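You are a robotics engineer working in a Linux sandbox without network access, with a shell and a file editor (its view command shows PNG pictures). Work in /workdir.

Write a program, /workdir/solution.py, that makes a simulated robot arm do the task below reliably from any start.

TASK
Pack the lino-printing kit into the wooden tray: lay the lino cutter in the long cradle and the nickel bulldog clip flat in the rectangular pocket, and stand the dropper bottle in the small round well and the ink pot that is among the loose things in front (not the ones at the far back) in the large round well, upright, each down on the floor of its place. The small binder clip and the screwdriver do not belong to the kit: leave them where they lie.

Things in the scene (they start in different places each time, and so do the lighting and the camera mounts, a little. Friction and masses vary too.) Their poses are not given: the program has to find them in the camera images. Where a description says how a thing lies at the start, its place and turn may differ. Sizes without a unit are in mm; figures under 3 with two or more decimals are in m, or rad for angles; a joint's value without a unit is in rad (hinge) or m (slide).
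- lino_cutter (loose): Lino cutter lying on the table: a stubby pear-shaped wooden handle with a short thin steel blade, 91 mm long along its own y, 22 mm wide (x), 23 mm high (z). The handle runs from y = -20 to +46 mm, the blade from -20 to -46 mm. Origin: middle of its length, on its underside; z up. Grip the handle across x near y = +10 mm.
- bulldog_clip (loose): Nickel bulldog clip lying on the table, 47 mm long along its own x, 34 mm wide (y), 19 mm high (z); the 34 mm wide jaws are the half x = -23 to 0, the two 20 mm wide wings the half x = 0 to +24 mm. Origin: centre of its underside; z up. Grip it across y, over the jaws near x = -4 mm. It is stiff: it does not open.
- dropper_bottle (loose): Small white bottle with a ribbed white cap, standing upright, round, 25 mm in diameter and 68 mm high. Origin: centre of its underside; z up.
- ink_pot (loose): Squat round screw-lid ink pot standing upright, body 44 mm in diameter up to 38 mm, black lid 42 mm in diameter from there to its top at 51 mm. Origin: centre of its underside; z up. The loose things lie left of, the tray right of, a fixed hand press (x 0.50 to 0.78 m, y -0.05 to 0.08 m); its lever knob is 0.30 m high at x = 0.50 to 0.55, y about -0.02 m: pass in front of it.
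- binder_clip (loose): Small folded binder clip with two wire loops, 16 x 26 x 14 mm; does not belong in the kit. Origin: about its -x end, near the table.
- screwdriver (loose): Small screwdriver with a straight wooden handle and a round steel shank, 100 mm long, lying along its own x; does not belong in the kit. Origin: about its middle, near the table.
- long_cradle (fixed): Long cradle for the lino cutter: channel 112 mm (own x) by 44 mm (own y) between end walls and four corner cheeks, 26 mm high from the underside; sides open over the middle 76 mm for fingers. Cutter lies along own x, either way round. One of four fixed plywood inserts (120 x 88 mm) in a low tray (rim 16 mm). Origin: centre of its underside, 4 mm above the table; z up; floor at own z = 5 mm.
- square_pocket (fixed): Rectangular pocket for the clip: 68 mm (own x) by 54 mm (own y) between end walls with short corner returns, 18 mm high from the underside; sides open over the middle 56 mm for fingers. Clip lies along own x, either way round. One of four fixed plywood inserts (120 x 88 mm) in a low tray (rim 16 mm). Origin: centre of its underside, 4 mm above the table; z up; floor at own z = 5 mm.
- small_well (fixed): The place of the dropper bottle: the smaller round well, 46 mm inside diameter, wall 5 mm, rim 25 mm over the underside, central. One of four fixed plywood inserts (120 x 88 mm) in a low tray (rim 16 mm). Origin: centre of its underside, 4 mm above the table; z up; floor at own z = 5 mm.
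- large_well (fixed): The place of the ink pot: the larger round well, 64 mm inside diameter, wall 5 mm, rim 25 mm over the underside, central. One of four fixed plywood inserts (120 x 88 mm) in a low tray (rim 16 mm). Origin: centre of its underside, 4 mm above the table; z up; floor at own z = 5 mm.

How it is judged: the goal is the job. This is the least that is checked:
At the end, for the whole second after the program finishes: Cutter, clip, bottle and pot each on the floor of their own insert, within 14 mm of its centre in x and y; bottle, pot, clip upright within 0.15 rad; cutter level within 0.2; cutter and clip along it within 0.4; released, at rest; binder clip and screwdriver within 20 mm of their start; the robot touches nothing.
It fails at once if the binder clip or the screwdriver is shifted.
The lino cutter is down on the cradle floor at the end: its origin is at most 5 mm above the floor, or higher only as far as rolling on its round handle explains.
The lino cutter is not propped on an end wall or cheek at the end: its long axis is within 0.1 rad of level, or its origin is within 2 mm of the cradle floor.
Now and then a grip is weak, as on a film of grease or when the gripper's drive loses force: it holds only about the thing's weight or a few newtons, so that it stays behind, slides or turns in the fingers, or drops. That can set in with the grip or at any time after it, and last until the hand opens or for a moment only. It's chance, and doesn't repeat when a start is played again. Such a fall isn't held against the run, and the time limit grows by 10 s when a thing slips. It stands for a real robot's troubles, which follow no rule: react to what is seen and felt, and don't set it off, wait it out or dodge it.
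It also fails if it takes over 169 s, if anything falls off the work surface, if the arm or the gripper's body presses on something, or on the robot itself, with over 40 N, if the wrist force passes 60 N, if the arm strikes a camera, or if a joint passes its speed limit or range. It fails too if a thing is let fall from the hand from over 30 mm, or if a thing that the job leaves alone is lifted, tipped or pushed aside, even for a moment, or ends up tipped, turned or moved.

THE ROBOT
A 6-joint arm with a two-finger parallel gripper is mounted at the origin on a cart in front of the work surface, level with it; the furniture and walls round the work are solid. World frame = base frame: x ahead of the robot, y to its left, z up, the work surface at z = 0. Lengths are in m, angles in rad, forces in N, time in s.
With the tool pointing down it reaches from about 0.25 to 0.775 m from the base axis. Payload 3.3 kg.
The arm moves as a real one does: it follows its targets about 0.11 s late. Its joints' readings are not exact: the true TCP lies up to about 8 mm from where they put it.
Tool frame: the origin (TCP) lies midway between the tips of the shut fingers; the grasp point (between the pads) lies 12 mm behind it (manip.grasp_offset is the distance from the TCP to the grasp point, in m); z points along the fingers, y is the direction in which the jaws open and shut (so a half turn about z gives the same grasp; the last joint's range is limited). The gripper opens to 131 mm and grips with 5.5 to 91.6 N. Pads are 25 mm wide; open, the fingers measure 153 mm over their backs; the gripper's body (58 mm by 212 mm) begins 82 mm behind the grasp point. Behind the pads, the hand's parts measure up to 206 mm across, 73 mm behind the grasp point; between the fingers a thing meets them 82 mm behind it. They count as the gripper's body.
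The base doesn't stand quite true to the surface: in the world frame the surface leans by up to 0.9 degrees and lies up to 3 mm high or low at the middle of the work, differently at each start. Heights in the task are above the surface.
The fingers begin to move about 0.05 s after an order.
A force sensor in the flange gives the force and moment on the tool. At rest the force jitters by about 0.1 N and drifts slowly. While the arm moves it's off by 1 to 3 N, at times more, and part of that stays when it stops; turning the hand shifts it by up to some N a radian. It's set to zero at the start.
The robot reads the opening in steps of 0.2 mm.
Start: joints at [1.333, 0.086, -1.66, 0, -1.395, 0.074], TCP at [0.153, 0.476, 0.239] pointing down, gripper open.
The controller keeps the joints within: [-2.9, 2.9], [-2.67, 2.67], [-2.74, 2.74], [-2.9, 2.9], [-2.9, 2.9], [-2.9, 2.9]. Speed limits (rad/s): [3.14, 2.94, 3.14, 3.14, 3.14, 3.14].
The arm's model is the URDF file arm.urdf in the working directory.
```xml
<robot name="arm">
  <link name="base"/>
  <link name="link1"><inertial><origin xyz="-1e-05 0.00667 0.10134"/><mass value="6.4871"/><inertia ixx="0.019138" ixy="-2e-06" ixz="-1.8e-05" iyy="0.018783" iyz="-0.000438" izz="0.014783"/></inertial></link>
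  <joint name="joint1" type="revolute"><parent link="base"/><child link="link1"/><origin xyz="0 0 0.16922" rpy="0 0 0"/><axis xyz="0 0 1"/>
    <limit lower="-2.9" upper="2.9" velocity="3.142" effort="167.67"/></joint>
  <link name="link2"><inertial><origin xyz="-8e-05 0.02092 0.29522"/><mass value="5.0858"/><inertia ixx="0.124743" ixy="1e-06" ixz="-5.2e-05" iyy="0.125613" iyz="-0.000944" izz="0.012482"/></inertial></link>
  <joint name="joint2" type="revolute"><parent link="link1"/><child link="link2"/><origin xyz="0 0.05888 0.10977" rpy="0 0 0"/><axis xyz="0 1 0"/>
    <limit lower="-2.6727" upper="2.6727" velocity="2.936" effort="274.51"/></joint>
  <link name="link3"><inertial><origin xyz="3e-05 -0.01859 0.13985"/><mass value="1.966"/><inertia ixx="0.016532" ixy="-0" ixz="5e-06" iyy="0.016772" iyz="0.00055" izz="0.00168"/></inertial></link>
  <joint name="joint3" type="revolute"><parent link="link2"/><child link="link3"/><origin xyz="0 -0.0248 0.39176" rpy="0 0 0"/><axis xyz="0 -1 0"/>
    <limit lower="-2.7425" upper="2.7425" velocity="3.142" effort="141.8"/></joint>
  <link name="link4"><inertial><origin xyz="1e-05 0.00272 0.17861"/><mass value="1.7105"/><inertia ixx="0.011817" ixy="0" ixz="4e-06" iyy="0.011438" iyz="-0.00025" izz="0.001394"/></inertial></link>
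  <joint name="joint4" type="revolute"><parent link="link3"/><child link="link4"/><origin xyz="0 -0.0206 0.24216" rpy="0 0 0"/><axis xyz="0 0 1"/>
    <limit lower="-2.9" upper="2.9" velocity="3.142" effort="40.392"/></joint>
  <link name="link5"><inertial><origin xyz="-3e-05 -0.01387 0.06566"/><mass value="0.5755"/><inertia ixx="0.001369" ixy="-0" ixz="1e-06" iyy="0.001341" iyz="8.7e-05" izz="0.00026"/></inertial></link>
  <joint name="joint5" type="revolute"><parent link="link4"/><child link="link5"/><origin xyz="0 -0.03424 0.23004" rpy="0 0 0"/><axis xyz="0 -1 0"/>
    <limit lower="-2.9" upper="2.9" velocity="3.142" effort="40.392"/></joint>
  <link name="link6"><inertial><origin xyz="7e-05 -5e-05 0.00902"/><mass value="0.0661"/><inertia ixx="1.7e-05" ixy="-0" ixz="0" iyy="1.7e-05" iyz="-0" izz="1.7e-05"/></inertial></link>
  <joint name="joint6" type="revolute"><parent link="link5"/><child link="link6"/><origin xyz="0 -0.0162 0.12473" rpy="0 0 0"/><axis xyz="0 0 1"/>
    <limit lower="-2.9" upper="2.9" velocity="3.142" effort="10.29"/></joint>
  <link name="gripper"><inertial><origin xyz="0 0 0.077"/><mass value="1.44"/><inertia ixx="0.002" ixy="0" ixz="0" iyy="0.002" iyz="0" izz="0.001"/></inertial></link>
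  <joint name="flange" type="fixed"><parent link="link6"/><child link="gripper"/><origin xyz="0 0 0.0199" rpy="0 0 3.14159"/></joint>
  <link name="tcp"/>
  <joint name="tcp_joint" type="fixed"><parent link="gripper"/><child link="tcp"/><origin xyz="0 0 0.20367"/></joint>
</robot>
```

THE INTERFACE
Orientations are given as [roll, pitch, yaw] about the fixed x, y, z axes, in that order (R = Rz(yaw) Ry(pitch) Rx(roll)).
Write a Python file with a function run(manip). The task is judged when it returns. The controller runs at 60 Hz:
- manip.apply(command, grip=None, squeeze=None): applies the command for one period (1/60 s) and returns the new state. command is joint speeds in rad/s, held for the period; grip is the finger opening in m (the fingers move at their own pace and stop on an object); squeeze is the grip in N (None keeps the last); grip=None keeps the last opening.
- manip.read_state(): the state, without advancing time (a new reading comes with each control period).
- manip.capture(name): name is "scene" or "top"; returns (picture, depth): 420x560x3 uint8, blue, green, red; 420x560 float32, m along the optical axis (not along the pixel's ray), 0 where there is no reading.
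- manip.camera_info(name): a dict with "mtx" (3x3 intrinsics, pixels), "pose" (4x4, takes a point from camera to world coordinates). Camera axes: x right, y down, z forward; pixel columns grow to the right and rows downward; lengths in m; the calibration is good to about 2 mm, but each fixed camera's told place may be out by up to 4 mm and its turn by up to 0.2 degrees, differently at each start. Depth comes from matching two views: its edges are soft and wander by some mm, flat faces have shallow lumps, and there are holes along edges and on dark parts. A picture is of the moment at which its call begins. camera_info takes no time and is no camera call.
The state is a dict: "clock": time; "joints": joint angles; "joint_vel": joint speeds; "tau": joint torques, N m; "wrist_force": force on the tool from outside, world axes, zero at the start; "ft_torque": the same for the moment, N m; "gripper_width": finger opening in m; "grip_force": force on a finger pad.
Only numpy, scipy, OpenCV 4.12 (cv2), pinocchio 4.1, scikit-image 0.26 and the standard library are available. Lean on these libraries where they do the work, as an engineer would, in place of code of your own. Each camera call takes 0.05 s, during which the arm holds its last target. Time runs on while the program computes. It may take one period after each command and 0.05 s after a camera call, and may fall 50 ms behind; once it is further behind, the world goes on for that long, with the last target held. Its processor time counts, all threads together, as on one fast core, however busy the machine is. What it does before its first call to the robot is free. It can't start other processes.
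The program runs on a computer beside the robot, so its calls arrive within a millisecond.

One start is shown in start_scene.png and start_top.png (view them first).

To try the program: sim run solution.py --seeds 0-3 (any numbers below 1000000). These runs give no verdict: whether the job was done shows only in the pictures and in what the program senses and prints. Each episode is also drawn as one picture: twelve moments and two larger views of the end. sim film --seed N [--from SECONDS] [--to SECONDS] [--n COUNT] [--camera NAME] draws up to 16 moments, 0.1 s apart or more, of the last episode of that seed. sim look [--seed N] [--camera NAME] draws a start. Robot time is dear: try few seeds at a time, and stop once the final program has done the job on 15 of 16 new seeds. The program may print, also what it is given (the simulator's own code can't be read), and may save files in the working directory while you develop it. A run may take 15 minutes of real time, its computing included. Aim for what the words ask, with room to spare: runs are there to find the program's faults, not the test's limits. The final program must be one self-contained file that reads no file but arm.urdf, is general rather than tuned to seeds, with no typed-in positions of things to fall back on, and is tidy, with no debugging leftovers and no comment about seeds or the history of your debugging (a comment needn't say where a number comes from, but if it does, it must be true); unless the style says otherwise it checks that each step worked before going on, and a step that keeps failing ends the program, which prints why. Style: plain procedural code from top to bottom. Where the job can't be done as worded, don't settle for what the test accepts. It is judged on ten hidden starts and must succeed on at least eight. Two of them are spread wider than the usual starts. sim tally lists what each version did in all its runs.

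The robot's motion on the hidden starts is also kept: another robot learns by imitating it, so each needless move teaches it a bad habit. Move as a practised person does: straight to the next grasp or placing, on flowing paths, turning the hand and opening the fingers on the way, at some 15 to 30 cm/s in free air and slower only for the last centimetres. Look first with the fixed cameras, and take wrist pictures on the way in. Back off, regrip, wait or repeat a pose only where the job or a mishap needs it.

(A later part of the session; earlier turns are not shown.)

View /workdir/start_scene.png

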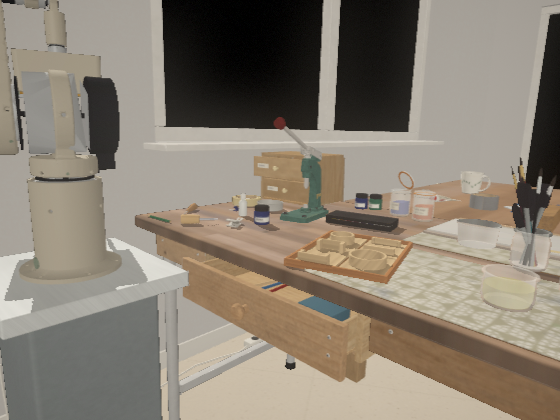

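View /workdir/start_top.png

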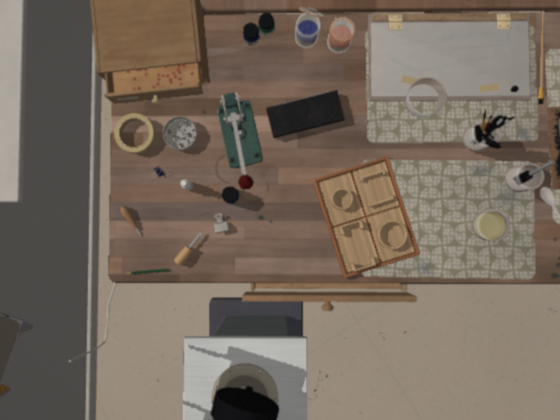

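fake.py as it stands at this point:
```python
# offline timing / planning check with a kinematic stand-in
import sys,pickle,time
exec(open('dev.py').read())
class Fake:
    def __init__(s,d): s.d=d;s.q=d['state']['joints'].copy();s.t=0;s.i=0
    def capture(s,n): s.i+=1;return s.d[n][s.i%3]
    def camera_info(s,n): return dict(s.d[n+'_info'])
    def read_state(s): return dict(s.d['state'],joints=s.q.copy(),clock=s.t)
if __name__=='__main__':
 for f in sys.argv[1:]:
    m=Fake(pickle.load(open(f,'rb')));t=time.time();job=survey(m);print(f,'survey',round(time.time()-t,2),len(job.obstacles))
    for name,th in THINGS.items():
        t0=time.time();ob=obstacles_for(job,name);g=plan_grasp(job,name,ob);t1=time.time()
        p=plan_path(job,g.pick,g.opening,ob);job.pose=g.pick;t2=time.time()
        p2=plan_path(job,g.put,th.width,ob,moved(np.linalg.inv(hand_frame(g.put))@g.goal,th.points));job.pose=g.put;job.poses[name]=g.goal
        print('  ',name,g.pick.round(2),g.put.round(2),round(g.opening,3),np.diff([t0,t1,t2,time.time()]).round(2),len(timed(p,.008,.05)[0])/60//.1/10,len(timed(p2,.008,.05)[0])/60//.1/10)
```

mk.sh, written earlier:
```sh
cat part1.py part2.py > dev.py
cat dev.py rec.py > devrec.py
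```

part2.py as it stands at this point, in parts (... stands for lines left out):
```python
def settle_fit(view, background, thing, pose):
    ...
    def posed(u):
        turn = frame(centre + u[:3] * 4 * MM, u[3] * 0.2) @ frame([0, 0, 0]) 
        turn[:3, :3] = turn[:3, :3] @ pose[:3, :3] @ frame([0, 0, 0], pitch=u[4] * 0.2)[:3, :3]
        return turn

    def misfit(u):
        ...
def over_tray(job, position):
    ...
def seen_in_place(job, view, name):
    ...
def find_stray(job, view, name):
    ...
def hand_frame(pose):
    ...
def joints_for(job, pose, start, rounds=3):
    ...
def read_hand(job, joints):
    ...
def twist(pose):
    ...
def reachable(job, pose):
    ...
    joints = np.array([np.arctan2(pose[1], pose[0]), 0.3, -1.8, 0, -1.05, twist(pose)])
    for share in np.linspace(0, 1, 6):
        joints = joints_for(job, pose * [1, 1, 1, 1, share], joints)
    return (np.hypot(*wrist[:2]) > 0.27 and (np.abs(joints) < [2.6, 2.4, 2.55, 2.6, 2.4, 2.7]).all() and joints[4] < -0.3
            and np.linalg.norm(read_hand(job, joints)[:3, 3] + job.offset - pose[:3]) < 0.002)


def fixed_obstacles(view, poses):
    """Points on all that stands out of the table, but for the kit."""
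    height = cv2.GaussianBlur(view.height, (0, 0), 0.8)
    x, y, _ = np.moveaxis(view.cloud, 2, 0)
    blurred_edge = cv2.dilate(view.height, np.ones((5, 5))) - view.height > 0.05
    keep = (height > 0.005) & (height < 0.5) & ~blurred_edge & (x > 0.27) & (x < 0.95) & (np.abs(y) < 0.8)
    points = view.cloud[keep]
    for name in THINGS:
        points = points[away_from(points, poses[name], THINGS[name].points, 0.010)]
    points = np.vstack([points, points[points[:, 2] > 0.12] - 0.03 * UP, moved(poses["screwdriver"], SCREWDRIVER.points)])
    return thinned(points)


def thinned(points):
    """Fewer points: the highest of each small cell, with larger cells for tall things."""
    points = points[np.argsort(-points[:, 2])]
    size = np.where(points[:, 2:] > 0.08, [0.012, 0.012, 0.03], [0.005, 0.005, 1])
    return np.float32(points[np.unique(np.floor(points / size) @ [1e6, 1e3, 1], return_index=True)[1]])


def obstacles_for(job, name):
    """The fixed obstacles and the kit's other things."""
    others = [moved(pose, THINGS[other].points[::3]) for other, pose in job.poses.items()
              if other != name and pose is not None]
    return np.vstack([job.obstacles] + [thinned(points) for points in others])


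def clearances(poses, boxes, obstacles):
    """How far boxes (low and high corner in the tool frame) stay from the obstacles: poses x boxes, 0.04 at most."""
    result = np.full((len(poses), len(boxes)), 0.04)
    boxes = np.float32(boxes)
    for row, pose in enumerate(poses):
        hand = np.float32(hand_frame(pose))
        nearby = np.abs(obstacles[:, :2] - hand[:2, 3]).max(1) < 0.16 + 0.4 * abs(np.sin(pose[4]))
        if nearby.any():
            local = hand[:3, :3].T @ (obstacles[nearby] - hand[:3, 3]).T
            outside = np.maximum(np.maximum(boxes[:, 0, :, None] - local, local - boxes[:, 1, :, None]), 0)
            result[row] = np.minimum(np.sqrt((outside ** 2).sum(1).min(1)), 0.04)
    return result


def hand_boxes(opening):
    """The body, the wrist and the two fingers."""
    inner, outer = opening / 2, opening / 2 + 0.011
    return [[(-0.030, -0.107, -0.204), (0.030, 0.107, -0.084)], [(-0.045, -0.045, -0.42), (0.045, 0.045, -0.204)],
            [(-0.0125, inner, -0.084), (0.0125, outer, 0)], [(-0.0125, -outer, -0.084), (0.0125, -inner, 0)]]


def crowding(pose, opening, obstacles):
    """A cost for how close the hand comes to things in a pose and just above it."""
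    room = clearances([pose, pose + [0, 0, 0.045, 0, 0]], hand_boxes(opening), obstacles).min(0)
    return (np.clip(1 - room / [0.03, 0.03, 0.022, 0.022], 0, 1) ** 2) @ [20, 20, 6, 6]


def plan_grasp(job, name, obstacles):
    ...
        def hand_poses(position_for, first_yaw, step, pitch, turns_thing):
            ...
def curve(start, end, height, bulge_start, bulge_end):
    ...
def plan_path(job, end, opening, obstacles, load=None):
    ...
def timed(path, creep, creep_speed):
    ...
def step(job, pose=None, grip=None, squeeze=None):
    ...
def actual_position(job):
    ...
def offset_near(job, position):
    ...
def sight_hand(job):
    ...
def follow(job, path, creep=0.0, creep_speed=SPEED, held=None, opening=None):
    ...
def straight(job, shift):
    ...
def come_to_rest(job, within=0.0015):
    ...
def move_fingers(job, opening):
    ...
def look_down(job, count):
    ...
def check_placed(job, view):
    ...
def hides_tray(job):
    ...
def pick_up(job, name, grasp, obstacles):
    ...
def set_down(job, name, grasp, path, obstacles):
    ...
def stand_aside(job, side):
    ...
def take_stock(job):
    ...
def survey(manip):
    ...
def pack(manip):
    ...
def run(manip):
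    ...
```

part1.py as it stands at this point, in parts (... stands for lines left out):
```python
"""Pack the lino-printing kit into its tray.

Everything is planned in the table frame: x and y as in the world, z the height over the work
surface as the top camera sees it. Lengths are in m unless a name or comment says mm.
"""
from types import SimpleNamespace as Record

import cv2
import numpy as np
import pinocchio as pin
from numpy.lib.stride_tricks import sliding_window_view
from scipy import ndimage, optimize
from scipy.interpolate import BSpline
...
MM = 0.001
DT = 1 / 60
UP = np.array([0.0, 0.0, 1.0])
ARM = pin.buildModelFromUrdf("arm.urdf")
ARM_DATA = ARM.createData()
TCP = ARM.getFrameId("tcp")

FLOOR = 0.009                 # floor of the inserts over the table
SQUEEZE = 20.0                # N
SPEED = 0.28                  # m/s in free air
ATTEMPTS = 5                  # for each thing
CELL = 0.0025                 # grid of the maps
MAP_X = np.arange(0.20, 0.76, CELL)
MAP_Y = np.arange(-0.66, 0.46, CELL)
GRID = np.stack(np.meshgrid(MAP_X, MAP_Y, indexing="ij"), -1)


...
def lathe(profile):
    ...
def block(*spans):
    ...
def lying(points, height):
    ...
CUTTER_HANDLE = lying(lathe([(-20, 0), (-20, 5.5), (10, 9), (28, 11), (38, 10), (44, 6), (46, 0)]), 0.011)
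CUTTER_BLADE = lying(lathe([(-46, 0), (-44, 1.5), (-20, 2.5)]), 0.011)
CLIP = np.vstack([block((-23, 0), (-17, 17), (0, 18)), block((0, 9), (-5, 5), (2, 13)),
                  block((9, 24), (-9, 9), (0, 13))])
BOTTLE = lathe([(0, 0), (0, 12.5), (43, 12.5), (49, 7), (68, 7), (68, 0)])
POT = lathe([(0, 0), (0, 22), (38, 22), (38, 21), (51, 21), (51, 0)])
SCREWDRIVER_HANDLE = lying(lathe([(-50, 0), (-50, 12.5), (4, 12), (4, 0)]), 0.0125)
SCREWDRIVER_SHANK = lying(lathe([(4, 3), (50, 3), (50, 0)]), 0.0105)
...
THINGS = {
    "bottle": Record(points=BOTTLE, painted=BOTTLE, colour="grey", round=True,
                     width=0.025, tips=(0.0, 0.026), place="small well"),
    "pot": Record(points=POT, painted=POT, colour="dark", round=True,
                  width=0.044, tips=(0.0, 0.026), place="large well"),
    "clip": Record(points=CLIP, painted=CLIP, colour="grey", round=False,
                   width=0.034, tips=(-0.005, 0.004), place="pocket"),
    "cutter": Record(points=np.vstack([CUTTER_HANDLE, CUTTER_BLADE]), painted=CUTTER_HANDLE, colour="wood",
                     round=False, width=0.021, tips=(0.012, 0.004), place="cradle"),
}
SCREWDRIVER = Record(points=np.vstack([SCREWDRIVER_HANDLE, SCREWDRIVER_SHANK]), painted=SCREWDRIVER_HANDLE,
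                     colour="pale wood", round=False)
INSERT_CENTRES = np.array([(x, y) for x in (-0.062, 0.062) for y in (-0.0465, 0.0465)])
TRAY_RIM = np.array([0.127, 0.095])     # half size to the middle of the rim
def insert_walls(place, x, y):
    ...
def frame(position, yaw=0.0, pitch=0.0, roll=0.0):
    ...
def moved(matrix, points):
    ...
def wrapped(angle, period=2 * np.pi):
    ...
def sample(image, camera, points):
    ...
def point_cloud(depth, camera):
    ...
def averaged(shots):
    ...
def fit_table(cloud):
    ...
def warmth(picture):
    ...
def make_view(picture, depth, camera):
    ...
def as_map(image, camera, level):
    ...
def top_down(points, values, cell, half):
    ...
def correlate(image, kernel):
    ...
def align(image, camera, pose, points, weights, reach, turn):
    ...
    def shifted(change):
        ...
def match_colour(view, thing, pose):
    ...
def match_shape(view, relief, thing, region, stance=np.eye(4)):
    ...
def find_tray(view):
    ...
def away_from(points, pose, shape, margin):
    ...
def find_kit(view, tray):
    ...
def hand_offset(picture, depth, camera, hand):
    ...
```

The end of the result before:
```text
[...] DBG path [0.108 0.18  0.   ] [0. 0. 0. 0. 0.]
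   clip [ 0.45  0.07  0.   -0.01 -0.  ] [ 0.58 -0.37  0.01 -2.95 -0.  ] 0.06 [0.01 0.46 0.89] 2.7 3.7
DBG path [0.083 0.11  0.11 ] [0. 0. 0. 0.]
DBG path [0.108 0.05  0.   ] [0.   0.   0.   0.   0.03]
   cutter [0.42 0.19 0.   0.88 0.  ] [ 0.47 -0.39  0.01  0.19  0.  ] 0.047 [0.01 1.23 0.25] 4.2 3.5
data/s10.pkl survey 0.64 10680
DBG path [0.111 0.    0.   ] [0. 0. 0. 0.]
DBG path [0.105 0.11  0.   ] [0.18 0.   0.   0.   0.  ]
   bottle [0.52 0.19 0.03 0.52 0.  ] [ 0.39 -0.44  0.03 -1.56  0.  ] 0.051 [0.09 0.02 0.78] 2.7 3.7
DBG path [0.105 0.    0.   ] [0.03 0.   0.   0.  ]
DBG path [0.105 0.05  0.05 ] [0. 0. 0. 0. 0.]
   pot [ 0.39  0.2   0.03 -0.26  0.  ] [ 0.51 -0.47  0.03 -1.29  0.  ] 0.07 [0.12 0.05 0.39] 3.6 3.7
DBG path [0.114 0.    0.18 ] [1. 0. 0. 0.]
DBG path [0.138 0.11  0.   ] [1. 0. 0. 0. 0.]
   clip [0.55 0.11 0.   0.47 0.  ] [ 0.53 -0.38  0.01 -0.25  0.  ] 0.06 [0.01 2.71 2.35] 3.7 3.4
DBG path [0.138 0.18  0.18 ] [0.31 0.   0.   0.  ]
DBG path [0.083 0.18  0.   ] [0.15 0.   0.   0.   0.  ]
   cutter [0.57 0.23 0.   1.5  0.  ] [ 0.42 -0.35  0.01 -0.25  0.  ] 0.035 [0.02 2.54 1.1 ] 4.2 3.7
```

```bash
cd /workdir; cat > t4.py <<'E'
from fake import *
m=Fake(pickle.load(open('data/s10.pkl','rb')));job=survey(m);o=job.obstacles
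a=np.zeros((900,1900,3),np.uint8)
for p in o[np.argsort(o[:,2])]:
    c=cv2.applyColorMap(np.uint8([[min(p[2]/.32,1)*255]]),cv2.COLORMAP_TURBO)[0,0].tolist()
    cv2.circle(a,(int((0.6-p[1])*1000),int((1-p[0])*1000)),3,c,-1)
    if abs(p[1]-.02)<.1: cv2.circle(a,(int(1400+(p[0]-.45)*1200),int(880-p[2]*1200)),2,c,-1)
for z in (0,.1,.2,.3): cv2.line(a,(1400,int(880-z*1200)),(1900,int(880-z*1200)),(90,90,90))
for x in (.5,.6,.7): cv2.line(a,(int(1400+(x-.45)*1200),400),(int(1400+(x-.45)*1200),880),(90,90,90))
cv2.imwrite('pics/obs.png',a)
E
OMP_NUM_THREADS=1 python t4.py
```

View /workdir/pics/obs.png

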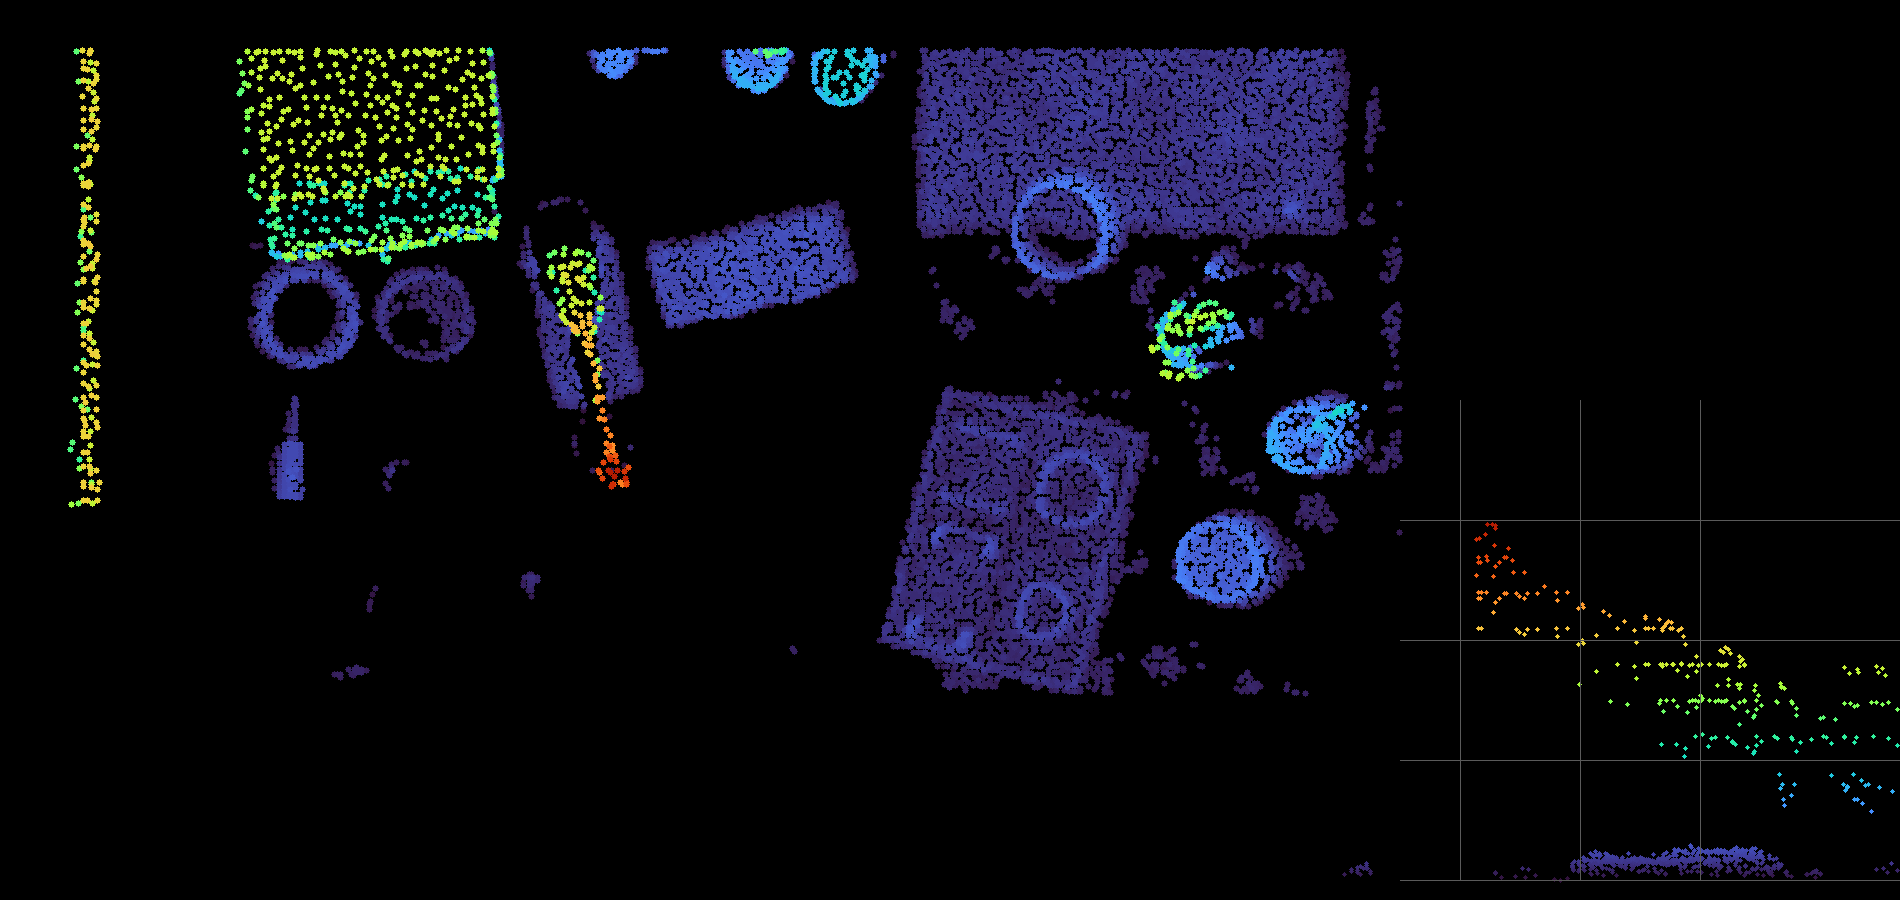

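```bash
cd /workdir; python - <<'E'
s=open('part2.py').read()
def rep(a,b,new):
    global s
    i=s.index(a);j=s.index(b,i);s=s[:i]+new+s[j:]
rep("def fixed_obstacles","def thinned",'''def fixed_obstacles(view, poses):
    """Points on all that stands out of the table, but for the kit."""
    height = cv2.GaussianBlur(view.height, (0, 0), 0.8)
    x, y, _ = np.moveaxis(view.cloud, 2, 0)
    keep = (x > 0.27) & (x < 0.80) & (np.abs(y) < 0.7) & (height < 0.5)
    for name, thing in THINGS.items():
        keep &= away_from(view.cloud, poses[name], thing.points, 0.016 if thing.round else 0.009)
    soft_edge = cv2.dilate(view.height, np.ones((7, 7))) - view.height > 0.028
    points = view.cloud[keep & (height > 0.005) & ~soft_edge]
    undersides = points[points[:, 2] > 0.12] - 0.02 * UP
    # The depth hardly shows the blue binder clip, and its wire loops not at all.
    blue = np.uint8(keep & (view.colours["warm"] < -0.75) & (np.abs(height) < 0.02))
    binder_clip = view.cloud[cv2.dilate(blue, cv2.getStructuringElement(cv2.MORPH_ELLIPSE, (7, 7))) > 0] * [1, 1, 0]
    return thinned(np.vstack([points, undersides, binder_clip + 0.014 * UP,
                              moved(poses["screwdriver"], SCREWDRIVER.points)]))


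''')
s=s.replace("[0.012, 0.012, 0.03], [0.005, 0.005, 1]","[0.012, 0.012, 0.02], [0.006, 0.006, 1]")
rep("def clearances","def hand_boxes",'''def clearances(poses, boxes, obstacles):
    """How far boxes (low and high corner in the tool frame) stay from the obstacles: poses x boxes, 0.03 at most."""
    boxes, limit = np.float32(boxes), 0.03
    hands = np.float32([hand_frame(pose) for pose in poses])
    middles = boxes.mean(1) @ hands[:, :3, :3].transpose(0, 2, 1) + hands[:, None, :3, 3]
    halves = np.ptp(boxes, axis=1) / 2
    extents = halves @ np.abs(hands[:, :3, :3]).transpose(0, 2, 1) + limit
    result = np.full((len(poses), len(boxes)), limit)
    for box in range(len(boxes)):
        low, high = middles[:, box] - extents[:, box], middles[:, box] + extents[:, box]
        points = obstacles[obstacles[:, 2] > low[:, 2].min()]
        points = points[((points > low.min(0)) & (points < high.max(0))).all(1)]
        x, y, z = points.T
        rows, near = np.nonzero((z > low[:, 2:]) & (x > low[:, :1]) & (x < high[:, :1])
                                & (y > low[:, 1:2]) & (y < high[:, 1:2]))
        local = np.einsum("ni,nij->nj", points[near] - middles[rows, box], hands[rows, :3, :3])
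        np.minimum.at(result[:, box], rows, np.linalg.norm((np.abs(local) - halves[box]).clip(0), axis=1))
    return result


''')
rep("def crowding","def timed",'''def crowding(poses, opening, obstacles):
    """For each hand pose, a cost for how close the hand comes to things there and just above."""
    poses = np.array(poses)
    room = clearances(np.vstack([poses, poses + [0, 0, 0.04, 0, 0]]), hand_boxes(opening), obstacles)
    return np.clip(1 - room.reshape(2, len(poses), 4).min(0) / ROOM[:4], 0, 1) ** 2 @ [20, 20, 6, 6]


def plan_grasp(job, name, obstacles):
    """The hand poses and the opening for picking a thing up and setting it down, with least turning and crowding.

    The hand leans only to get under something, or to take a thing that is tilted or has toppled and right it.
    """
    thing, pose = THINGS[name], job.poses[name]
    place = job.places[thing.place]
    if thing.round:
        tilt, heading = np.arccos(pose[2, 2].clip(-1, 1)), np.arctan2(pose[1, 2], pose[0, 2])
    else:
        tilt, heading = -np.arcsin(pose[2, 0]), np.arctan2(pose[1, 0], pose[0, 0])
    tilt = tilt if abs(tilt) > 0.15 else 0.0
    any_yaw = thing.round and tilt == 0
    own = frame(pose[:3, 3], heading, tilt)
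    support = moved(pose, thing.points)[:, 2].min().clip(0)
    half_turns, small_turns = np.arange(-2, 3) * np.pi, np.arange(-24, 25) * np.pi / 12

    best = (np.inf, None)
    for slant in (0, -0.25, 0.25, -0.5, 0.5, -0.8, -1.05, -1.3):      # of the hand against the thing
        pitch = tilt + slant
        lean = 2 * abs(slant) + 2 * abs(pitch)
        if lean > best[0] or abs(pitch) > 0.9 or (abs(slant) > 0.5 and (not thing.round or any_yaw)) or (any_yaw and slant):
            continue
        tips = moved(own, np.array([thing.tips[0], 0, thing.tips[1] + 0.0125 * abs(np.sin(slant))]))
        tips[2] = max(tips[2] - 0.008 * abs(np.sin(slant) * np.sin(tilt)), support + 0.003 + 0.0125 * abs(np.sin(pitch)))
        own_tips = moved(np.linalg.inv(own), tips)

        picks = [np.r_[tips, heading + turn, pitch * np.cos(turn)] for turn in (small_turns if any_yaw else half_turns)]
        picks = [pick for pick in picks if reachable(job, pick)]
        if not picks:
            continue
        gaps = np.array([0.013] if any_yaw else [0.013, 0.010, 0.007])
        costs = np.array([crowding(picks, thing.width + 2 * gap, obstacles) + 150 * (0.013 - gap) for gap in gaps])
        costs += [0.3 * abs(twist(pick) - twist(job.pose)) for pick in picks]

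        for index in costs.min(0).argsort()[:3]:
            pick = picks[index]
            flipped = not any_yaw and np.cos(pick[3] - heading) < 0
            yaws = np.arctan2(place[1, 0], place[0, 0]) + (small_turns if thing.round else half_turns)
            goals = [frame(place[:3, 3], yaw + np.pi * flipped) for yaw in yaws]
            puts = [np.r_[moved(goal, own_tips), yaw, -slant if flipped else slant] for goal, yaw in zip(goals, yaws)]
            turning = np.array([0.3 * abs(twist(put) - twist(pick)) + 0.1 * abs(twist(put)) for put in puts])
            order = list(islice((i for i in turning.argsort() if reachable(job, puts[i])), 8))
            if not order:
                continue
            totals = lean + costs[:, index].min() + turning[order] \\
                + crowding([puts[i] for i in order], thing.width + 0.016, obstacles) * [0.3]
            if totals.min() < best[0]:
                choice = order[totals.argmin()]
                best = (totals.min(), Record(pick=pick, put=puts[choice], goal=goals[choice],
                                             opening=thing.width + 2 * gaps[costs[:, index].argmin()]))
    if best[1] is None:
        raise RuntimeError(f"the {name} lies where the arm cannot take it")
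    return best[1]


def curve(start, end, rises, bulges):
    """Hand poses every 2 mm or so: straight up, over in an arc drawn in towards the base, straight down."""
    a, b = start[:3], end[:3]
    over_a, over_b = (point + [-0.25 * bulge * (rise > 0), 0, rise] for point, rise, bulge in zip((a, b), rises, bulges))
    knots = [a] + [a + 0.012 * UP, over_a] * (rises[0] > 0)
    for share, bulge in zip((0.25, 0.75), bulges):
        via = over_a + share * (over_b - over_a) - [0.75 * bulge, 0, 0]
        via[:2] *= max(1, 0.29 / np.hypot(*via[:2]))
        knots.append(via)
    knots = np.array(knots + [over_b, b + 0.4 * min(rises[1], 0.08) * UP] * (rises[1] > 0) + [b])
    points = BSpline(np.r_[0, 0, np.linspace(0, 1, len(knots) - 1), 1, 1], knots, 2)(np.linspace(0, 1, 400))
    along = np.r_[0, np.cumsum(np.linalg.norm(np.diff(points, axis=0), axis=1))]
    even = np.linspace(0, along[-1], int(along[-1] / 0.002) + 3)
    points = np.transpose([np.interp(even, along, column) for column in points.T])
    first, last = min(0.045, 0.3 * along[-1]), max(along[-1] - 0.065, 0.7 * along[-1])
    turned = (1 - np.cos(np.pi * np.clip((even - first) / (last - first), 0, 1))) / 2
    return np.c_[points, start[3:] + turned[:, None] * (end[3:] - start[3:])]


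def plan_path(job, end, opening, obstacles, load=None):
    """A short curve to a hand pose that keeps the hand and its load (points in the tool frame) clear."""
    boxes = hand_boxes(opening) + ([] if load is None else [[load.min(0), load.max(0)]])
    room = ROOM[:len(boxes)]
    ends = np.array([job.pose, end])
    room_at_ends = clearances(ends, boxes, obstacles)

    @cache
    def cost(shape):
        poses = curve(job.pose, end, shape[:2], shape[2:])[::9]
        aside = np.linalg.norm(poses[:, None, :2] - ends[:, :2], axis=2)
        needed = np.minimum(room, (room_at_ends + 0.5 * aside[..., None]).min(1))
        lacking = (needed - clearances(poses, boxes, obstacles)).clip(0) / room
        return 0.5 * sum(shape) + (lacking ** 2).max(0).sum() + 0.2 * (lacking ** 2).sum()

    rises = [(0.0, 0.04) if pose[2] > 0.13 else (0.065, 0.09, 0.12, 0.16) for pose in ends]
    choices = rises + [(0.0, 0.05, 0.10, 0.16, 0.23)] * 2
    shape = tuple(options[0] for options in choices)
    for index in (2, 3, 0, 1) * 2:
        for option in choices[index]:
            trial = shape[:index] + (option,) + shape[index + 1:]
            if 0.5 * sum(trial) < cost(shape) and cost(trial) < cost(shape):
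                shape = trial
    print("DBG path", shape, round(cost(shape) - 0.5 * sum(shape), 2), cost.cache_info().currsize)
    return curve(job.pose, end, shape[:2], shape[2:])


''')
s=s.replace('''        turn = frame(centre + u[:3] * 4 * MM, u[3] * 0.2) @ frame([0, 0, 0]) 
''','''        turn = frame(centre + u[:3] * 4 * MM, u[3] * 0.2)
''').replace(" * [0.3]\n"," * 0.3\n")
open('part2.py','w').write(s)
s=open('part1.py').read()
s=s.replace("from types","from functools import cache\nfrom itertools import islice\nfrom types").replace("ATTEMPTS = 5 ","ROOM = np.array([0.025, 0.025, 0.022, 0.022, 0.025])    # wished for round body, wrist, two fingers and load\nATTEMPTS = 5 ")
open('part1.py','w').write(s)
E
sh mk.sh; OMP_NUM_THREADS=1 python fake.py data/s{0,5,7,10,11}.pkl
```

```text
data/s0.pkl survey 0.96 4468
DBG path (0.0, 0.065, 0.0, 0.0) 0.0 1
DBG path (0.065, 0.065, 0.23, 0.0) 0.0 5
   bottle [0.46 0.33 0.03 0.52 0.  ] [ 0.51 -0.45  0.03 -0.86  0.  ] 0.051 [0.02 0.01 0.04] 2.2 4.3
DBG path (0.065, 0.065, 0.05, 0.16) 0.0 19
DBG path (0.065, 0.065, 0.16, 0.16) 0.0 13
   pot [0.55 0.21 0.03 0.26 0.  ] [ 0.54 -0.37  0.03 -0.86  0.  ] 0.07 [0.02 0.1  0.07] 3.7 3.5
DBG path (0.16, 0.065, 0.23, 0.0) 0.06 21
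DBG path (0.065, 0.065, 0.05, 0.0) 0.0 2
   clip [ 0.46  0.21  0.   -0.57 -0.  ] [ 0.4  -0.42  0.01 -0.34  0.  ] 0.06 [0.08 0.08 0.01] 3.8 3.5
DBG path (0.065, 0.065, 0.0, 0.0) 0.0 1
DBG path (0.065, 0.065, 0.0, 0.0) 0.0 1
   cutter [0.34 0.28 0.   1.25 0.  ] [ 0.44 -0.33  0.01 -0.34  0.  ] 0.047 [0.04 0.   0.01] 3.7 3.4
data/s5.pkl survey 0.53 4369
DBG path (0.0, 0.065, 0.0, 0.0) 0.0 1
DBG path (0.065, 0.065, 0.16, 0.0) 0.0 4
   bottle [0.41 0.29 0.03 0.52 0.  ] [ 0.45 -0.29  0.03 -1.08  0.  ] 0.051 [0.01 0.   0.02] 2.1 3.5
DBG path (0.065, 0.065, 0.0, 0.16) 0.01 8
DBG path (0.065, 0.065, 0.23, 0.05) 0.0 10
   pot [ 0.48  0.03  0.03 -1.05  0.  ] [ 0.42 -0.38  0.03 -1.6   0.  ] 0.07 [0.01 0.02 0.04] 2.7 2.9
DBG path (0.09, 0.065, 0.0, 0.1) 0.0 19
DBG path (0.065, 0.065, 0.16, 0.05) 0.0 10
   clip [ 0.46  0.19  0.    0.92 -0.  ] [ 0.57 -0.33  0.01 -0.3   0.  ] 0.06 [0.04 0.06 0.04] 3.5 3.3
DBG path (0.09, 0.09, 0.23, 0.1) 0.0 19
DBG path (0.12, 0.09, 0.23, 0.05) 0.0 23
   cutter [0.52 0.29 0.   0.81 0.  ] [ 0.55 -0.42  0.01 -0.3   0.  ] 0.047 [0.04 0.06 0.12] 3.9 4.2
data/s7.pkl survey 0.63 4651
DBG path (0.0, 0.065, 0.0, 0.0) 0.0 1
DBG path (0.065, 0.065, 0.16, 0.0) 0.0 4
   bottle [0.52 0.24 0.03 0.52 0.  ] [ 0.44 -0.3   0.03 -0.59  0.  ] 0.051 [0.02 0.   0.02] 2.5 3.3
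DBG path (0.065, 0.065, 0.0, 0.23) 0.0 9
DBG path (0.065, 0.065, 0.23, 0.1) 0.0 11
   pot [ 0.56  0.08  0.03 -1.31  0.  ] [ 0.56 -0.27  0.03 -1.12  0.  ] 0.07 [0.02 0.03 0.04] 3.0 2.9
DBG path (0.16, 0.065, 0.1, 0.05) 0.02 22
DBG path (0.16, 0.065, 0.05, 0.05) 0.0 18
   clip [ 0.45  0.07  0.   -0.01 -0.  ] [ 0.59 -0.36  0.01  0.19  0.  ] 0.06 [0.05 0.06 0.08] 2.9 3.2
DBG path (0.09, 0.065, 0.0, 0.1) 0.0 12
DBG path (0.065, 0.065, 0.05, 0.16) 0.0 9
   cutter [0.42 0.19 0.   0.88 0.  ] [ 0.47 -0.39  0.01  0.19  0.  ] 0.047 [0.06 0.05 0.04] 3.4 3.4
data/s10.pkl survey 0.57 4648
DBG path (0.0, 0.065, 0.0, 0.0) 0.0 1
DBG path (0.065, 0.065, 0.1, 0.0) 0.0 3
   bottle [0.52 0.19 0.03 0.26 0.  ] [ 0.39 -0.44  0.03 -1.03  0.  ] 0.051 [0.01 0.   0.01] 2.6 3.5
DBG path (0.065, 0.065, 0.0, 0.0) 0.0 1
DBG path (0.065, 0.065, 0.05, 0.0) 0.0 2
   pot [0.39 0.2  0.03 0.26 0.  ] [ 0.51 -0.47  0.03 -1.03  0.  ] 0.07 [0.01 0.   0.01] 3.5 3.6
DBG path (0.065, 0.065, 0.0, 0.0) 3.47 15
DBG path (0.09, 0.065, 0.0, 0.0) 3.57 23
   clip [0.55 0.11 0.01 0.47 0.5 ] [ 0.53 -0.38  0.02 -0.25  0.5 ] 0.06 [0.04 0.06 0.11] 3.4 3.0
DBG path (0.065, 0.065, 0.1, 0.23) 0.02 19
DBG path (0.065, 0.065, 0.23, 0.0) 0.0 5
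   cutter [0.57 0.23 0.   1.5  0.  ] [ 0.42 -0.35  0.01 -0.25  0.  ] 0.047 [0.07 0.07 0.02] 3.8 3.6
data/s11.pkl survey 0.6 4898
DBG path (0.0, 0.065, 0.0, 0.0) 0.0 1
DBG path (0.065, 0.065, 0.1, 0.0) 0.0 3
   bottle [0.44 0.01 0.03 0.   0.  ] [ 0.55 -0.38  0.03 -0.59  0.  ] 0.051 [0.02 0.   0.01] 2.9 2.8
DBG path (0.16, 0.09, 0.23, 0.16) 0.02 24
DBG path (0.065, 0.065, 0.16, 0.0) 0.0 4
   pot [0.57 0.22 0.03 0.52 0.  ] [ 0.4  -0.43  0.03 -0.59  0.  ] 0.07 [0.02 0.08 0.02] 4.0 3.7
DBG path (0.065, 0.065, 0.0, 0.23) 0.0 9
DBG path (0.065, 0.065, 0.23, 0.05) 0.01 10
   clip [ 0.59  0.13  0.   -1.03  0.  ] [ 0.51 -0.47  0.01 -0.33  0.  ] 0.048 [0.08 0.04 0.05] 3.6 3.6
DBG path (0.09, 0.065, 0.23, 0.1) 0.01 16
DBG path (0.065, 0.065, 0.16, 0.0) 0.0 4
   cutter [ 0.48  0.18  0.    2.23 -0.  ] [ 0.42 -0.33  0.01 -0.33  0.  ] 0.047 [0.07 0.06 0.02] 3.8 3.4
```

```bash
cd /workdir; python - <<'E'
s=open('part2.py').read()
i=s.index("    rises = [(0.0, 0.04)");j=s.index('    print("DBG path"')
s=s[:i]+'''    rises = sorted(product(*[(0.0,) if pose[2] > 0.13 else (0.065, 0.09, 0.12, 0.16) for pose in ends]), key=sum)
    bulges = sorted(product((0.0, 0.06, 0.13, 0.21), repeat=2), key=sum)
    shape = rises[0] + bulges[0]
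    for vary_rises in (False, True, False):
        for trial in [rise + shape[2:] for rise in rises] if vary_rises else [shape[:2] + bulge for bulge in bulges]:
            if detour(trial) < cost(shape) and cost(trial) < cost(shape):
                shape = trial
'''+s[j:]
s=s.replace("return 0.5 * sum(shape) + (lack","return detour(shape) + (lack").replace("cost(shape) - 0.5 * sum(shape)","cost(shape) - detour(shape)")
s=s.replace("    @cache\n","""    def detour(shape):
        return shape[0] + shape[1] + 1.5 * (shape[2] ** 2 + shape[3] ** 2)

    @cache
""")
open('part2.py','w').write(s)
E
sed -i 's/import islice/import islice, product/' part1.py; sh mk.sh
cat > t5.py <<'E'
from fake import *
m=Fake(pickle.load(open('data/s10.pkl','rb')));job=survey(m);ob=obstacles_for(job,'clip')
for p in (-.5,-.25,0,.25,.5):
    pose=np.array([.55,.11,.006,.47,p]);print(p,reachable(job,pose),(clearances([pose,pose+[0,0,.04,0,0]],hand_boxes(.06),ob)*1e3).round().tolist())
print((ob[(abs(ob[:,1])<.06)&(ob[:,2]>.06)&(ob[:,0]<.62)]*1e3).round().astype(int).tolist())
E
export OMP_NUM_THREADS=1; python t5.py; python fake.py data/s{0,7,11}.pkl
```

```text
-0.5 True [[29.0, 30.0, 30.0, 30.0], [11.0, 30.0, 30.0, 30.0]]
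-0.25 True [[5.0, 30.0, 30.0, 30.0], [0.0, 30.0, 30.0, 30.0]]
0 True [[5.0, 30.0, 30.0, 30.0], [5.0, 30.0, 30.0, 30.0]]
0.25 True [[18.0, 30.0, 30.0, 30.0], [16.0, 30.0, 30.0, 30.0]]
0.5 True [[19.0, 30.0, 30.0, 25.0], [19.0, 30.0, 30.0, 30.0]]
[[515, -13, 248], [515, -13, 268], [516, -12, 284], [515, -9, 255], [515, -9, 275], [514, -12, 283], [522, -27, 259], [522, -27, 279], [522, -25, 288], [516, -20, 258], [516, -20, 278], [523, -15, 296], [519, -8, 260], [519, -8, 280], [527, -11, 296], [529, -25, 259], [529, -25, 279], [538, -14, 259], [538, -14, 279], [529, -17, 296], [538, -8, 259], [538, -8, 279], [530, -9, 293], [552, -9, 233], [540, -10, 256], [540, -10, 276], [556, -6, 219], [556, -6, 239], [554, -9, 257], [565, -11, 219], [565, -11, 239], [571, -7, 244], [579, -1, 200], [579, -1, 220], [580, -5, 240], [582, 0, 213], [582, 0, 233], [594, -6, 192], [590, -3, 219], [590, -3, 239], [591, 1, 194], [591, 1, 214], [598, 2, 226], [600, -4, 193], [600, -4, 213], [603, -2, 227], [611, 2, 200], [611, 2, 220], [602, 2, 230], [613, 5, 200], [613, 5, 220], [619, 4, 224]]
data/s0.pkl survey 0.74 4468
DBG path (0.0, 0.065, 0.0, 0.0) 0.0 1
DBG path (0.065, 0.065, 0.06, 0.13) 0.0 7
   bottle [0.46 0.33 0.03 0.52 0.  ] [ 0.51 -0.45  0.03 -0.86  0.  ] 0.051 [0.02 0.   0.04] 2.2 4.1
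DBG path (0.065, 0.065, 0.0, 0.21) 0.0 10
DBG path (0.065, 0.065, 0.13, 0.13) 0.0 11
   pot [0.55 0.21 0.03 0.26 0.  ] [ 0.54 -0.37  0.03 -0.86  0.  ] 0.07 [0.02 0.05 0.05] 3.8 3.4
DBG path (0.065, 0.065, 0.06, 0.21) 0.02 13
DBG path (0.065, 0.065, 0.0, 0.06) 0.0 2
   clip [ 0.46  0.21  0.   -0.57 -0.  ] [ 0.4  -0.42  0.01 -0.34  0.  ] 0.06 [0.08 0.05 0.02] 3.6 3.5
DBG path (0.065, 0.065, 0.0, 0.0) 0.0 1
DBG path (0.065, 0.065, 0.0, 0.0) 0.0 1
   cutter [0.34 0.28 0.   1.25 0.  ] [ 0.44 -0.33  0.01 -0.34  0.  ] 0.047 [0.05 0.01 0.01] 3.7 3.4
data/s7.pkl survey 0.72 4651
DBG path (0.0, 0.065, 0.0, 0.0) 0.0 1
DBG path (0.065, 0.065, 0.06, 0.13) 0.0 7
   bottle [0.52 0.24 0.03 0.52 0.  ] [ 0.44 -0.3   0.03 -0.59  0.  ] 0.051 [0.02 0.01 0.03] 2.5 3.3
DBG path (0.065, 0.065, 0.0, 0.21) 0.0 11
DBG path (0.065, 0.065, 0.21, 0.13) 0.0 15
   pot [ 0.56  0.08  0.03 -1.31  0.  ] [ 0.56 -0.27  0.03 -1.12  0.  ] 0.07 [0.02 0.04 0.07] 2.9 2.9
DBG path (0.065, 0.065, 0.06, 0.13) 0.03 11
DBG path (0.065, 0.09, 0.06, 0.06) 0.0 21
   clip [ 0.45  0.07  0.   -0.01 -0.  ] [ 0.59 -0.36  0.01  0.19  0.  ] 0.06 [0.05 0.04 0.12] 2.7 3.0
DBG path (0.09, 0.065, 0.0, 0.13) 0.0 22
DBG path (0.065, 0.065, 0.06, 0.21) 0.0 12
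   cutter [0.42 0.19 0.   0.88 0.  ] [ 0.47 -0.39  0.01  0.19  0.  ] 0.047 [0.06 0.1  0.06] 3.5 3.5
data/s11.pkl survey 0.69 4898
DBG path (0.0, 0.065, 0.0, 0.0) 0.0 1
DBG path (0.065, 0.065, 0.06, 0.0) 0.0 3
   bottle [0.44 0.01 0.03 0.   0.  ] [ 0.55 -0.38  0.03 -0.59  0.  ] 0.051 [0.02 0.01 0.02] 2.9 2.7
DBG path (0.065, 0.065, 0.13, 0.21) 0.01 15
DBG path (0.065, 0.065, 0.21, 0.0) 0.0 11
   pot [0.57 0.22 0.03 0.52 0.  ] [ 0.4  -0.43  0.03 -0.59  0.  ] 0.07 [0.02 0.07 0.06] 3.7 3.8
DBG path (0.065, 0.065, 0.0, 0.21) 0.0 10
DBG path (0.16, 0.065, 0.21, 0.13) 0.0 44
   clip [ 0.59  0.13  0.   -1.03  0.  ] [ 0.51 -0.47  0.01 -0.33  0.  ] 0.048 [0.08 0.05 0.28] 3.5 3.8
DBG path (0.065, 0.065, 0.06, 0.21) 0.0 12
DBG path (0.065, 0.065, 0.13, 0.0) 0.0 6
   cutter [ 0.48  0.18  0.    2.23 -0.  ] [ 0.42 -0.33  0.01 -0.33  0.  ] 0.047 [0.07 0.05 0.03] 3.8 3.4
```

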